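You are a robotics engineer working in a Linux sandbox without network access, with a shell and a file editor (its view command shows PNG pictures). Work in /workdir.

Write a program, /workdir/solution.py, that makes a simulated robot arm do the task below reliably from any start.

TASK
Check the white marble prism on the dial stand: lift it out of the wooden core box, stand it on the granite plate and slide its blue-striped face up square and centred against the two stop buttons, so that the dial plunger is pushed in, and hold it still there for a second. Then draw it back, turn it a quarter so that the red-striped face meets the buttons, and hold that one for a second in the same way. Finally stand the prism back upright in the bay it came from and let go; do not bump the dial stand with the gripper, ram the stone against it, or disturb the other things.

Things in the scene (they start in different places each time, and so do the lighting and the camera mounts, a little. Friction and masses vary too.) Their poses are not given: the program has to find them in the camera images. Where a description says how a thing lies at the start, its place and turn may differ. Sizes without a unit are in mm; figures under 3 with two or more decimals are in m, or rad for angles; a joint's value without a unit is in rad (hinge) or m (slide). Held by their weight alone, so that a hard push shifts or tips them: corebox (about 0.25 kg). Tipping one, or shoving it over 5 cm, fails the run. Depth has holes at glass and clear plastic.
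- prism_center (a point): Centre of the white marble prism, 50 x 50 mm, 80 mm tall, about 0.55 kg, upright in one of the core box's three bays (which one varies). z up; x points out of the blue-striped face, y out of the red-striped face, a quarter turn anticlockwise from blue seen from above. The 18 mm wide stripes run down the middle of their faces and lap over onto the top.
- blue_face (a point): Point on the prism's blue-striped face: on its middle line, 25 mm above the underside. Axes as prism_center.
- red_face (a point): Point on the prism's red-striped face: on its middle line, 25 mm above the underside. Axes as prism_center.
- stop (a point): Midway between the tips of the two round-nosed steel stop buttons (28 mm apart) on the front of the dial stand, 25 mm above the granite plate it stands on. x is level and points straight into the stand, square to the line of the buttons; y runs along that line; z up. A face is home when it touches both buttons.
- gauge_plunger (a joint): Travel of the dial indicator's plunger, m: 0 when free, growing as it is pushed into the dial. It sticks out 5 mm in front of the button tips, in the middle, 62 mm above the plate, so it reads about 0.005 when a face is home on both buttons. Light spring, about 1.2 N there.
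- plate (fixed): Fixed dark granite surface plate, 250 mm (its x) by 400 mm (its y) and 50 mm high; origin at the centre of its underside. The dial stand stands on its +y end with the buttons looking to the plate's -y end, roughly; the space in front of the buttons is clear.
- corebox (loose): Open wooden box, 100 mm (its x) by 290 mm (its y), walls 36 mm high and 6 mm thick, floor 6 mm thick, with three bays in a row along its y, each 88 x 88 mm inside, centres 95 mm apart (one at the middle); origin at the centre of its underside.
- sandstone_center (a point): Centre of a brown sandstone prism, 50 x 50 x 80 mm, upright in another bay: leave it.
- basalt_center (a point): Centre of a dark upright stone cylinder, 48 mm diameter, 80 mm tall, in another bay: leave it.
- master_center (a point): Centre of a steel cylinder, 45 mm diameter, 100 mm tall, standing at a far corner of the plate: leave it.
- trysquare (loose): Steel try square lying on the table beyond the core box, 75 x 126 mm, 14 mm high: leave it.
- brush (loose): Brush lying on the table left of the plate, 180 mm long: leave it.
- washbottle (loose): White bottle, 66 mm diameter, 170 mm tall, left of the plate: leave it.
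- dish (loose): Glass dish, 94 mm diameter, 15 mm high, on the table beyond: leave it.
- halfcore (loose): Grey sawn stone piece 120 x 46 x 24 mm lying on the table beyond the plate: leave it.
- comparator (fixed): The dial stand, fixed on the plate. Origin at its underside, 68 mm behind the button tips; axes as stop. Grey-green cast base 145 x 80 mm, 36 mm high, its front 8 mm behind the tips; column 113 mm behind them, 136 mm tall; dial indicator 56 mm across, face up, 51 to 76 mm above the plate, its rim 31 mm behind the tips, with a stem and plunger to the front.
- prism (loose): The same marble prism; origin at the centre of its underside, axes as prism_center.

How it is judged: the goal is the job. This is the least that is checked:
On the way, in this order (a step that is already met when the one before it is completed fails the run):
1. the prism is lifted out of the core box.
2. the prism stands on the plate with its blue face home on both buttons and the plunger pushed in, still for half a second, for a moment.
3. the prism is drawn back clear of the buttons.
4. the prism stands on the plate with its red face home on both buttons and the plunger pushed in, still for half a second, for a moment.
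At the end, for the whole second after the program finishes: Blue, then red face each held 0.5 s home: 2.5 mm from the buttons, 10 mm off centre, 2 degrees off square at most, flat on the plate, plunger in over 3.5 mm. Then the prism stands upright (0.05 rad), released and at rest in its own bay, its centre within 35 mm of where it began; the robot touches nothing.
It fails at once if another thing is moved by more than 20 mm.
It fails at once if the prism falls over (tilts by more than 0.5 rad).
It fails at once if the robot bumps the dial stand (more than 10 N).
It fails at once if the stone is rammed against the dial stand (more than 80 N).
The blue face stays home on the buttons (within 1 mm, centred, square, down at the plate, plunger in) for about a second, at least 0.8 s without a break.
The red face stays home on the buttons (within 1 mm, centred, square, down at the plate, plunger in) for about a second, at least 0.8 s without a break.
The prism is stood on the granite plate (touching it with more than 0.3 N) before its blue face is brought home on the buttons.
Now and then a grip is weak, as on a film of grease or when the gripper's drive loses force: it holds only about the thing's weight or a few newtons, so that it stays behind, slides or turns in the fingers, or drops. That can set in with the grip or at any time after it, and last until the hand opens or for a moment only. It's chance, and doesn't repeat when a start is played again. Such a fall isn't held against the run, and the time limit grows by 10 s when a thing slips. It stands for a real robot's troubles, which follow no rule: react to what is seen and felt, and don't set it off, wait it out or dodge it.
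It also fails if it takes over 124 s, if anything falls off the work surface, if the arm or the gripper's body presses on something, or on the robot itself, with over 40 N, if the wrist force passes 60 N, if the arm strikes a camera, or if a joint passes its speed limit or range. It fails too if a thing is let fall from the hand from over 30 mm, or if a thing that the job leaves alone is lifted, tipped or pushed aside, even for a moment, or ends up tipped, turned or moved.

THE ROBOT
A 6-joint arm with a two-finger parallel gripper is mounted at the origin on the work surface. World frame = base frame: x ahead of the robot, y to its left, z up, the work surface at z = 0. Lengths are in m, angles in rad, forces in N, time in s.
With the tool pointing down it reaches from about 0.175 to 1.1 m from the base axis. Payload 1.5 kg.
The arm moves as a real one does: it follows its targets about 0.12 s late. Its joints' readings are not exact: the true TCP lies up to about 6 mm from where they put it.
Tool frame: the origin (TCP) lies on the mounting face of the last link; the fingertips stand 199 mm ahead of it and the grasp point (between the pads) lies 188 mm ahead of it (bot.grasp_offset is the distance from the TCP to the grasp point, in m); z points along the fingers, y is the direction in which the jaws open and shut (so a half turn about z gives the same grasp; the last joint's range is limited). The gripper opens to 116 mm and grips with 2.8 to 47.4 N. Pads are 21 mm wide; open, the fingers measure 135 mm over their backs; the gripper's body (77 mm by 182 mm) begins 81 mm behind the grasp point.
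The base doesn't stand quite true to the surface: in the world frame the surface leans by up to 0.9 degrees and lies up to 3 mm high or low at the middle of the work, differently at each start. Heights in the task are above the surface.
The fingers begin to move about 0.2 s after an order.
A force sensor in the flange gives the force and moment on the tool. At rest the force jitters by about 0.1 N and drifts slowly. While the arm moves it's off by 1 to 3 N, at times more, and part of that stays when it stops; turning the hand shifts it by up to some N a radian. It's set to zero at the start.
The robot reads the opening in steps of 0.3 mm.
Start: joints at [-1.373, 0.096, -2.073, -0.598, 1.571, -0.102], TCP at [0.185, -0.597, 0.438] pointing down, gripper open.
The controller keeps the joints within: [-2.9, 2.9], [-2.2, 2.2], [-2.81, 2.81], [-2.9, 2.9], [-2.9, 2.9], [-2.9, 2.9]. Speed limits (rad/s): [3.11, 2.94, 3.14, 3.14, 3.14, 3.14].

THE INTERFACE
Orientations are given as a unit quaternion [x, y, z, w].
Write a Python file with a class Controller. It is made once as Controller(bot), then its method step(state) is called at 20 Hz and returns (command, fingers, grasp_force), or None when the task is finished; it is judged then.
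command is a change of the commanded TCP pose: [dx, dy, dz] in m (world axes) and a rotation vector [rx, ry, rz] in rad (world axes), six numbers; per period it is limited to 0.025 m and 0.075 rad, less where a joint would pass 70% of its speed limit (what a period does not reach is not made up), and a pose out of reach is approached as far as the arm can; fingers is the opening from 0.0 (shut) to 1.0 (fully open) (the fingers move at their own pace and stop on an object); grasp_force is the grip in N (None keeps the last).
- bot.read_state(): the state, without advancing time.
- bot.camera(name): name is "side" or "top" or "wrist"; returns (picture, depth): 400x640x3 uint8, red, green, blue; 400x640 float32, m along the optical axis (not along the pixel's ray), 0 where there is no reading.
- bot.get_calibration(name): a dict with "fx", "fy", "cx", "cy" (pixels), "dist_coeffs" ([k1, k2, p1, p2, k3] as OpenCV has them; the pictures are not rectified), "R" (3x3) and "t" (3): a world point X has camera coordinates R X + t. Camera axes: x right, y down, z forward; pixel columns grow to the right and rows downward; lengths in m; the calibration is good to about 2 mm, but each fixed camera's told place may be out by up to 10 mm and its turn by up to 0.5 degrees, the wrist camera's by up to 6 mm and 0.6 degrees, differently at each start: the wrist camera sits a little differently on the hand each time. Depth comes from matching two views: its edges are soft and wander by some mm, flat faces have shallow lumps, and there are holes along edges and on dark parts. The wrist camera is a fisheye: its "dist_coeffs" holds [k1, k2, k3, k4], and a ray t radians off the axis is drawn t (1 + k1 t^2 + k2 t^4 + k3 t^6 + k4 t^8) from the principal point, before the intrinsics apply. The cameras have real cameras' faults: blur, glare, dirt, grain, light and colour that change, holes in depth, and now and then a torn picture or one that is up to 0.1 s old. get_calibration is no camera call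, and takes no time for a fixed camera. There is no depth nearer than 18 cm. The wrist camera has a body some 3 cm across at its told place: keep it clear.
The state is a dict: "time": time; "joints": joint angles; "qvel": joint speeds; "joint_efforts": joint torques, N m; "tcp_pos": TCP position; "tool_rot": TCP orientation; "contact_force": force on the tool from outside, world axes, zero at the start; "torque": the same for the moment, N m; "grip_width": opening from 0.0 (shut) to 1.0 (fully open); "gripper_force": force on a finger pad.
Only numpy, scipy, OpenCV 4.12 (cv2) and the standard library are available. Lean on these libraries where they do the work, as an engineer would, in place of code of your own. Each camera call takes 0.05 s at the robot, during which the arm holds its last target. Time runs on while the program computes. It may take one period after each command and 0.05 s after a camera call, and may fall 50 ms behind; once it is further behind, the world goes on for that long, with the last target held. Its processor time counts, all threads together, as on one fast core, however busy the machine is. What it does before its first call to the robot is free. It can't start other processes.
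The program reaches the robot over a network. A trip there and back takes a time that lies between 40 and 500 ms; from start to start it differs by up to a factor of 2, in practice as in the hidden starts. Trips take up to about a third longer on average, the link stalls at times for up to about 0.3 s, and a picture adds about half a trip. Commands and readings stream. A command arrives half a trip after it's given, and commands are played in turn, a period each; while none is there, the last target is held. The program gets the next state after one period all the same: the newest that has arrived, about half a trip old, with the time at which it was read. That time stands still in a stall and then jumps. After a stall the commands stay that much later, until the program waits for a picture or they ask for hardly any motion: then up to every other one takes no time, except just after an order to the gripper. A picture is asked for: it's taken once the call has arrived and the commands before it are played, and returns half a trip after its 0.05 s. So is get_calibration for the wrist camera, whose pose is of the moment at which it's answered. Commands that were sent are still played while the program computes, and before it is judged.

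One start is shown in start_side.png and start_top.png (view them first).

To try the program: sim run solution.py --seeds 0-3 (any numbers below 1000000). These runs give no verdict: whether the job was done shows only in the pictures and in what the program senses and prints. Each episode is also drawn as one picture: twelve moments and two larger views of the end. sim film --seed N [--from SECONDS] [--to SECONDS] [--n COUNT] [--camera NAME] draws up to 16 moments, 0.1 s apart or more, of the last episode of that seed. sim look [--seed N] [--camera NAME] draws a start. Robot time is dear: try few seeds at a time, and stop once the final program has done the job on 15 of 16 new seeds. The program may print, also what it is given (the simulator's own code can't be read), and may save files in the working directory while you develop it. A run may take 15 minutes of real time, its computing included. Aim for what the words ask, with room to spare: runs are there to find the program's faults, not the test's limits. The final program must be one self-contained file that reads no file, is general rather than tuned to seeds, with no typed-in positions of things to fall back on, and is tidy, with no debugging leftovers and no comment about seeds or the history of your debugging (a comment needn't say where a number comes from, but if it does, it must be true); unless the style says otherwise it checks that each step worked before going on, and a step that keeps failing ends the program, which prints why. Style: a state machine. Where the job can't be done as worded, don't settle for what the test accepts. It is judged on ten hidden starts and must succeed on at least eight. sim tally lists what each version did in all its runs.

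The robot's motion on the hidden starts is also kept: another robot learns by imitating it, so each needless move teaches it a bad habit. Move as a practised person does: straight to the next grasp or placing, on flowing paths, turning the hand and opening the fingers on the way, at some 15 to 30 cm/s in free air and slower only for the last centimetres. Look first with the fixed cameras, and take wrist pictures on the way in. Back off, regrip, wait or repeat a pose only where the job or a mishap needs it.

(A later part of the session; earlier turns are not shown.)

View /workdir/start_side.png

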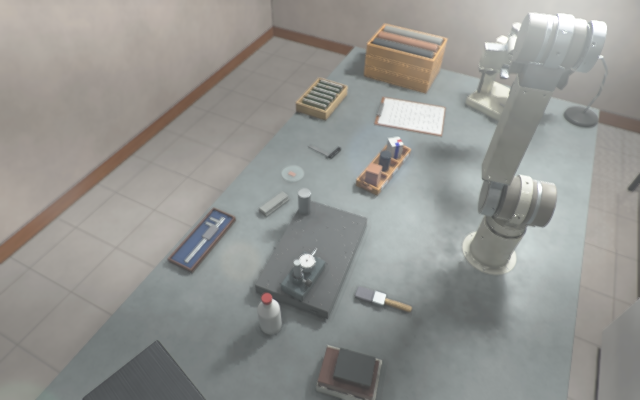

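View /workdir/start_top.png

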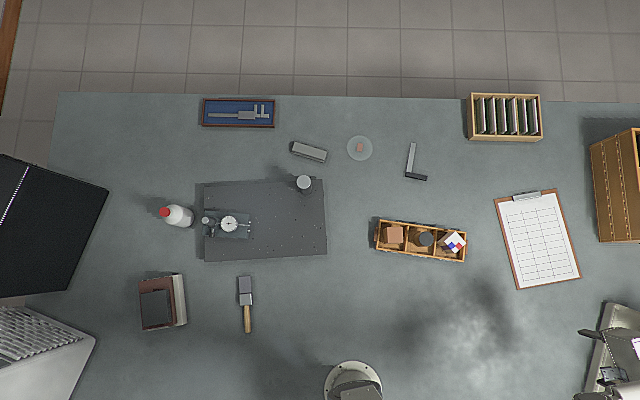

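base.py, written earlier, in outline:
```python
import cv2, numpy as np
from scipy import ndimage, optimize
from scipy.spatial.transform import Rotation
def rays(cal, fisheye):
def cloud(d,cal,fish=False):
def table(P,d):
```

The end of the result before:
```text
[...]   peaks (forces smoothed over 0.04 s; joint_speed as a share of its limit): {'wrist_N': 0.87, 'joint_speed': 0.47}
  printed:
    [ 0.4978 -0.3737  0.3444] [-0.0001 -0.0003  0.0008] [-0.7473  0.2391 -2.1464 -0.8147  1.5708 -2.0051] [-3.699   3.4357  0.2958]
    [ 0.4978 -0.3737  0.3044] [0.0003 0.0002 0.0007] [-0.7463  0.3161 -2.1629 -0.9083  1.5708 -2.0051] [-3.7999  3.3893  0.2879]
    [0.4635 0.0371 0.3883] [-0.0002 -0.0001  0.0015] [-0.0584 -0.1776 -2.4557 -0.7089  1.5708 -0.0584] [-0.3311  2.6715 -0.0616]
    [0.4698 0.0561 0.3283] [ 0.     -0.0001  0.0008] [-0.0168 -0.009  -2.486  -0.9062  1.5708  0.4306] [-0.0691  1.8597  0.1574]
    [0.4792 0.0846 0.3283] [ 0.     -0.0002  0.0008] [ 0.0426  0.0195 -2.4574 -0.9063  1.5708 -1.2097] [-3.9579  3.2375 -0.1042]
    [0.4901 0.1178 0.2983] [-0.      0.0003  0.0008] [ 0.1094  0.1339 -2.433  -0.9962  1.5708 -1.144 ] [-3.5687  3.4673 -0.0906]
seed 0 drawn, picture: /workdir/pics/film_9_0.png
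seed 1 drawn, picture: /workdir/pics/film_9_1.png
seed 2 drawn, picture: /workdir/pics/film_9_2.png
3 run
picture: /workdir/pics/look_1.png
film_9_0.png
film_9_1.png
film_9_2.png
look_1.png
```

```bash
cd /workdir; cat > v1.py <<'E'
import pickle,cv2,numpy as np
cols=[]
for i in [1040315,1302542,899641]:
    t,r,o=pickle.load(open(f'd/p1_{i}.pkl','rb'))
    cols.append(np.vstack([o[k][0][:320,:,::-1] for k in range(6)]))
cv2.imwrite('a.png',np.hstack(cols))
E
python3 v1.py
```

View /workdir/a.png

View /workdir/pics/film_9_1.png

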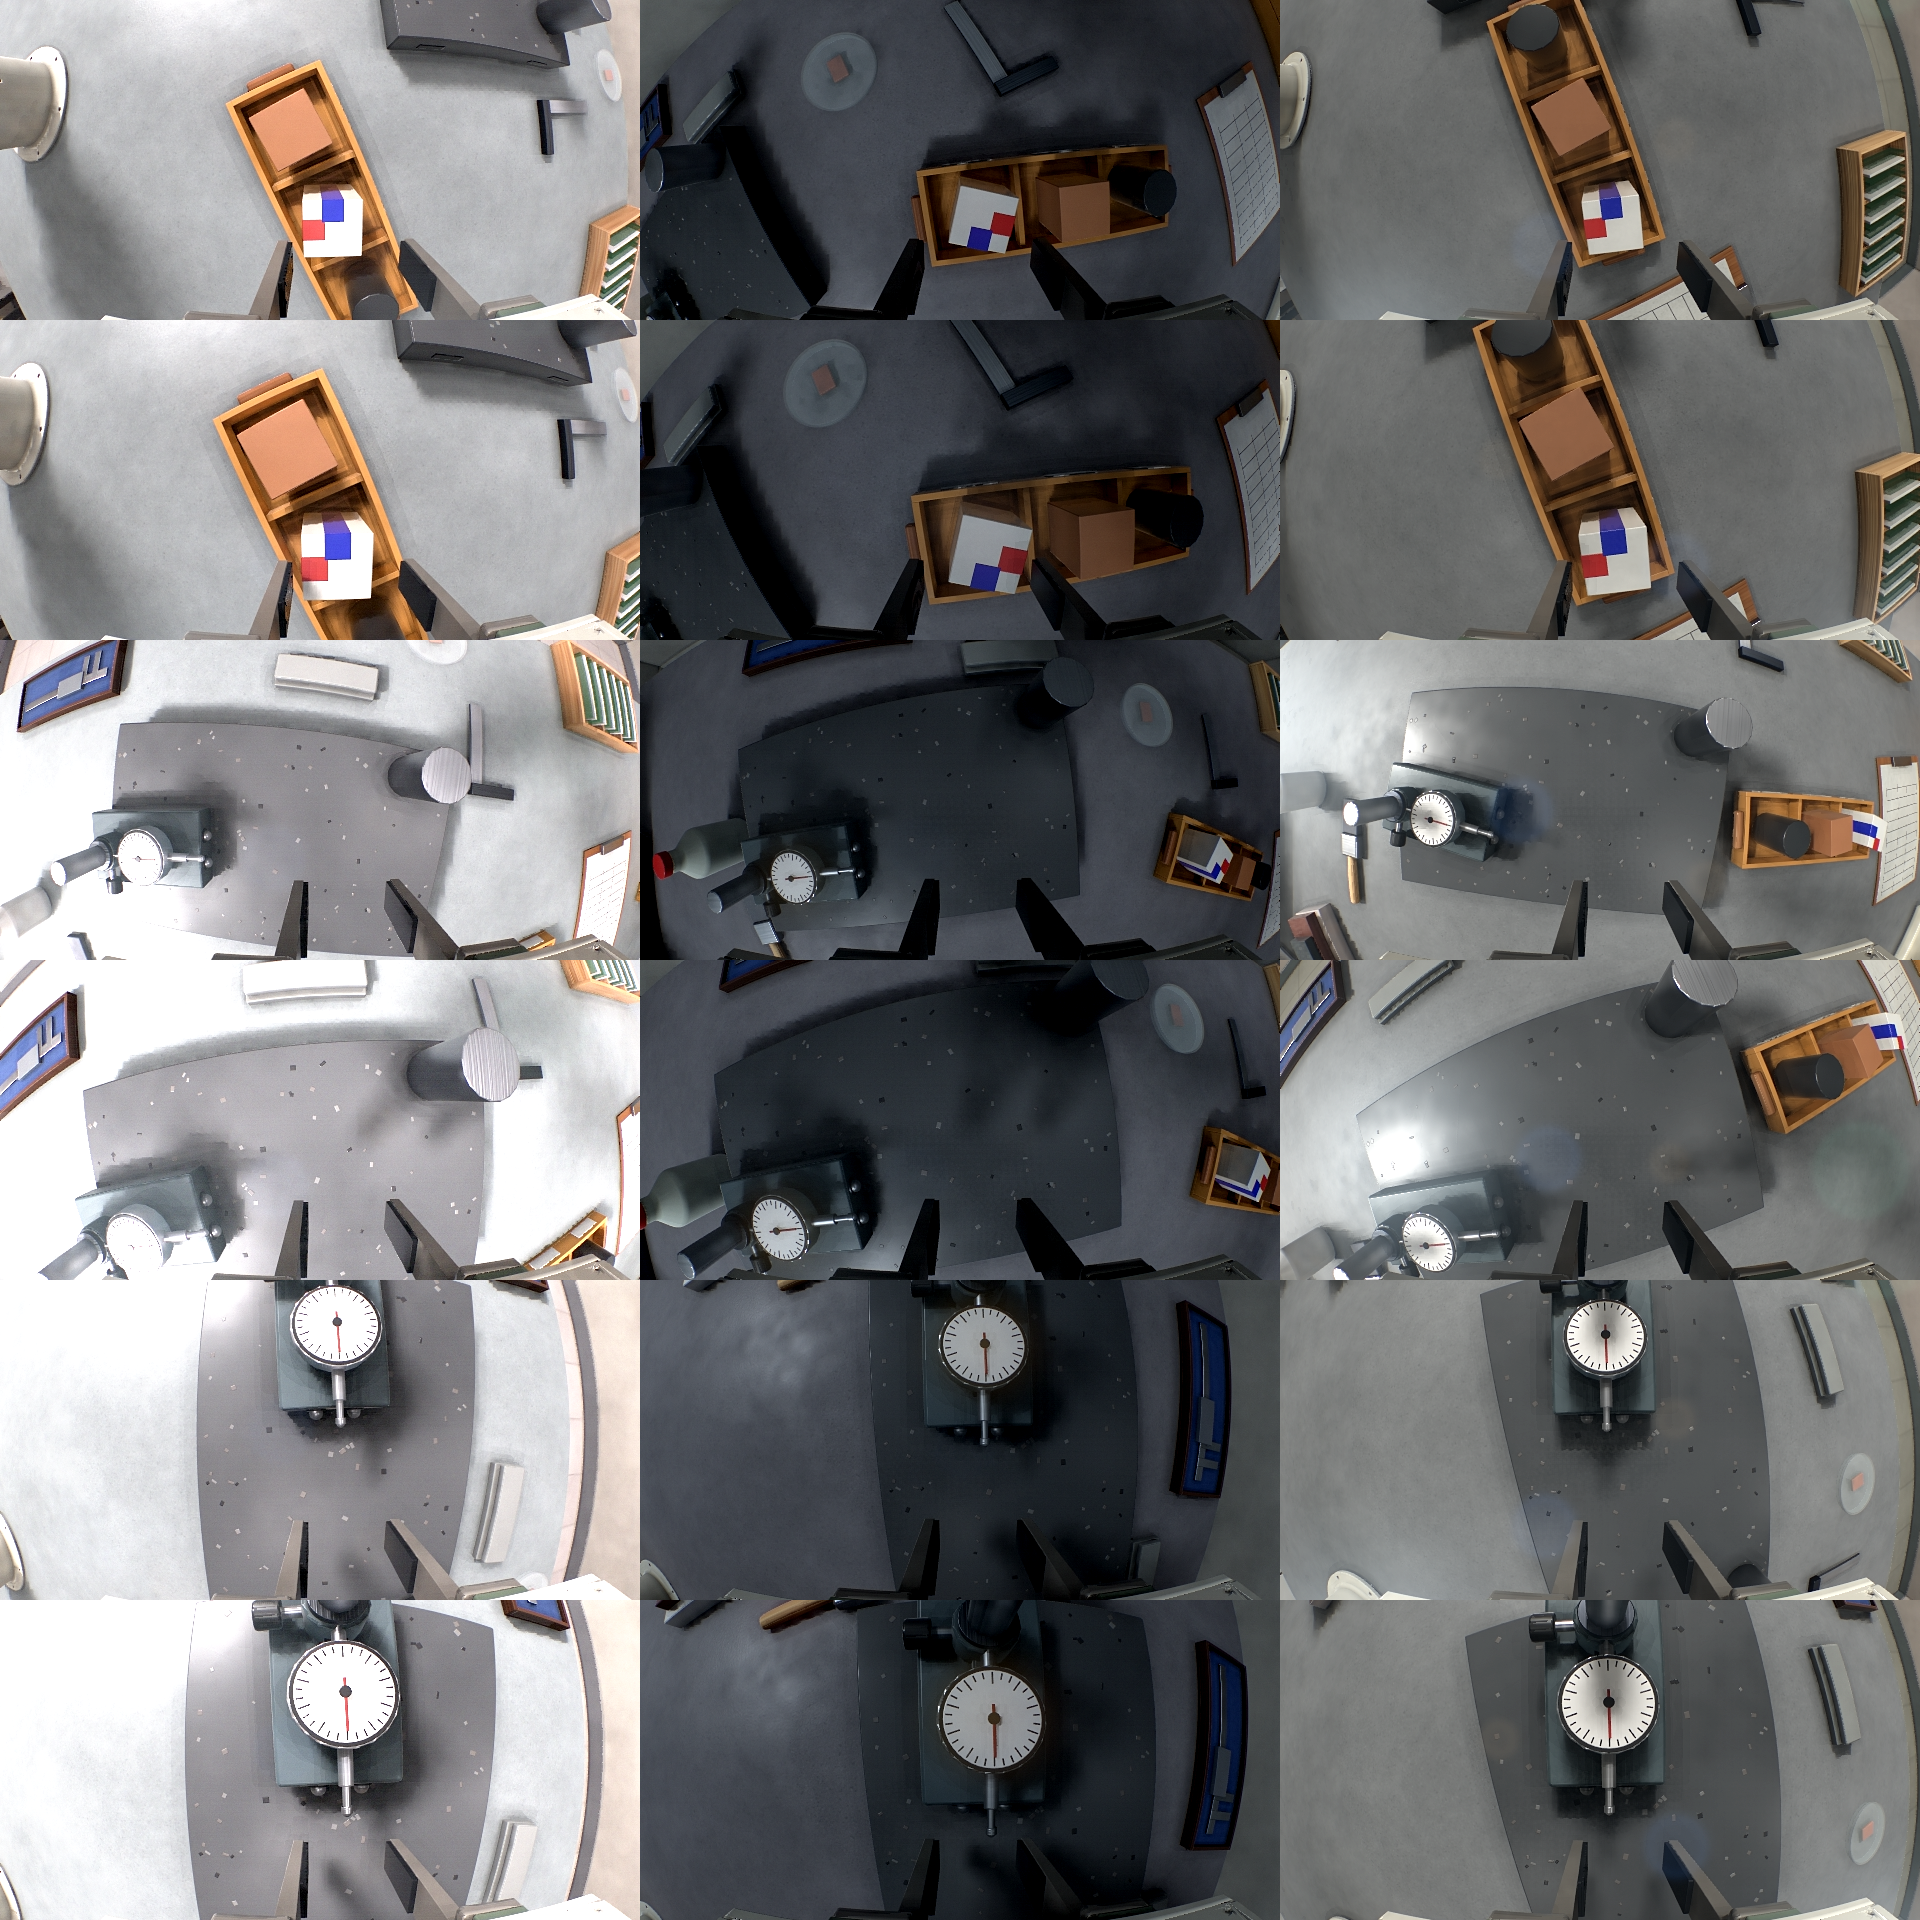

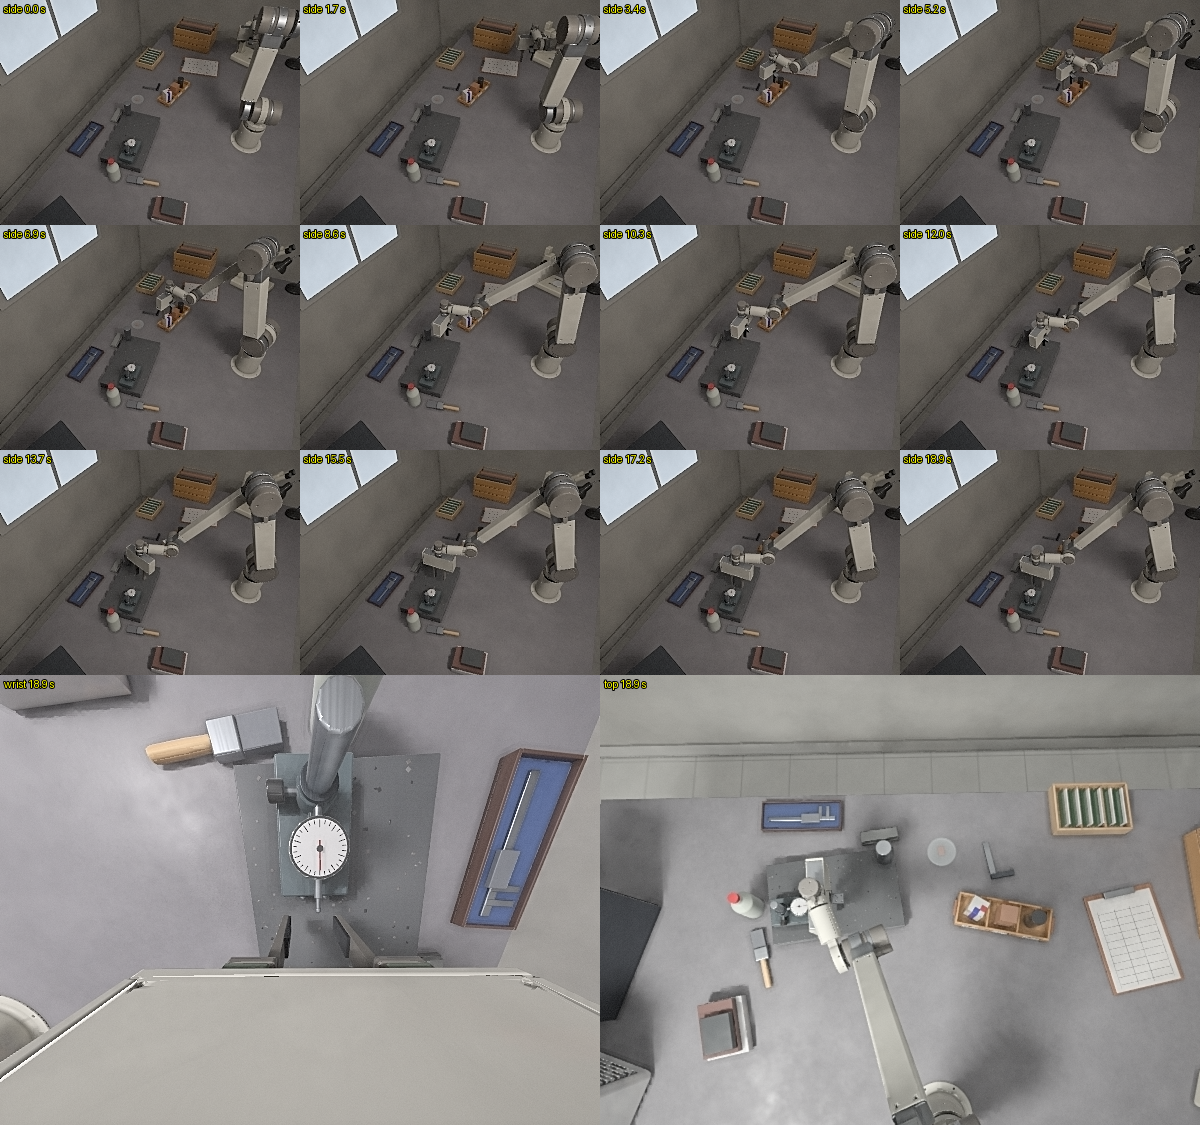

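```bash
cd /workdir; cat > v2.py <<'E'
from base import *
import pickle
def proj(X,c):
    K=np.array([[c['fx'],0,c['cx']],[0,c['fy'],c['cy']],[0,0,1]])
    Y=X.reshape(-1,3)@c['R'].T+c['t']
    return cv2.fisheye.distortPoints((Y[:,:2]/Y[:,2:])[:,None],K,c['dist_coeffs']).reshape(X.shape[:-1]+(2,))
rows=[]
for i in [1040315,1302542,899641,1078469,1138472,1114840]:
    o=pickle.load(open(f'd/p0_{i}.pkl','rb'));im,d,c=o['wrist'];st=o['st']
    R=Rotation.from_quat(st['tool_rot']).as_matrix()
    a=im[205:315,160:540,::-1].astype(float);a=(255*(a/np.percentile(a,98)).clip(0,1)**.6).astype(np.uint8)
    a=cv2.resize(a,None,fx=4,fy=4,interpolation=cv2.INTER_CUBIC)
    for p in proj(np.array([[x,y,z] for x in(-.0105,.0105) for y in(-.058,.058) for z in (.199,.177)])@R.T+st['tcp_pos'],c):
        cv2.circle(a,(int((p[0]-160+.5)*4),int((p[1]-205+.5)*4)),2,(0,0,255),-1)
    rows.append(np.hstack([a[:,:480],a[:,-480:]]))
cv2.imwrite('a.png',np.vstack([np.hstack(rows[i:i+2]) for i in (0,2,4)]))
rows=[]
for i in [1040315,1302542,899641]:
    t,r,o=pickle.load(open(f'd/p1_{i}.pkl','rb'));row=[]
    for k in (0,2,3,4):
        im,d,c=o[k][:3];P=cloud(d,c,True);g=r['pc'] if k==0 else r['dial']
        m=(d>0)&(np.linalg.norm(P[...,:2]-g[:2],axis=2)<.018)&(abs(P[...,2]-g[2])<.025);z=np.median(P[m][:,2])
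        m2=(d>0)&(np.linalg.norm(P[...,:2]-g[:2],axis=2)<.2)&(abs(P[...,2]-z+(.076 if k else .086))<.008)
        Q=P[m2];cf=np.linalg.lstsq(np.c_[Q[:,:2]-g[:2],np.ones(len(Q))],Q[:,2],rcond=None)[0]
        print(k,m.sum(),z,P[m][:,2].std(),z-cf[2],cf)
        u=np.linspace(.07,-.07,467);X=np.dstack([g[0]+u[:,None]+0*u,g[1]-(.01 if k else 0)+u+0*u[:,None],np.full((467,467),z)])
        row.append(cv2.normalize(cv2.remap(im[...,::-1].copy(),proj(X,c).astype(np.float32),None,cv2.INTER_CUBIC),None,0,255,cv2.NORM_MINMAX))
    rows.append(np.hstack(row))
cv2.imwrite('b.png',np.vstack(rows))
E
python3 v2.py
```

View /workdir/a.png

View /workdir/b.png

```text
0 1397 0.08570853591842574 0.0007457398266020216 0.08529787219485002 [-0.01369159  0.01449427  0.00041066]
2 969 0.12918737488322038 0.003752372567210914 0.07405852789074038 [-0.01083587  0.02267936  0.05512885]
3 1128 0.12950126682548743 0.005514552995392534 0.07365697658763154 [-0.00905628  0.02369457  0.05584429]
4 0 nan nan nan [0. 0. 0.]
0 1427 0.08531490619998136 0.0007406291420129945 0.08519030034060261 [-0.02179642  0.00393477  0.00012461]
2 831 0.12327962737023196 0.0007675946560748931 0.07427459765808858 [-0.02536203  0.00425087  0.04900503]
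3 1174 0.12460996071920546 0.0007096364483646265 0.07421412122312315 [-0.02337295  0.00490979  0.05039584]
4 0 nan nan nan [0. 0. 0.]
0 1283 0.07607845574518392 0.0007861444100808671 0.08578306147196775 [ 0.00287887  0.01743876 -0.00970461]
2 755 0.12042740740181747 0.0017185952934548364 0.0744252235641671 [-0.00586417  0.01208538  0.04600218]
3 954 0.12118178810712038 0.002023149914534822 0.07416773117935974 [-0.00581975  0.01268728  0.04701406]
4 0 nan nan nan [0. 0. 0.]
numpy/_core/fromnumeric.py:3860: RuntimeWarning: Mean of empty slice.
  return _methods._mean(a, axis=axis, dtype=dtype,
numpy/_core/_methods.py:144: RuntimeWarning: invalid value encountered in scalar divide
  ret = ret.dtype.type(ret / rcount)
numpy/_core/_methods.py:222: RuntimeWarning: Degrees of freedom <= 0 for slice
  ret = _var(a, axis=axis, dtype=dtype, out=out, ddof=ddof,
numpy/_core/_methods.py:180: RuntimeWarning: invalid value encountered in divide
  arrmean = um.true_divide(arrmean, div, out=arrmean,
numpy/_core/_methods.py:214: RuntimeWarning: invalid value encountered in scalar divide
  ret = ret.dtype.type(ret / rcount)
```

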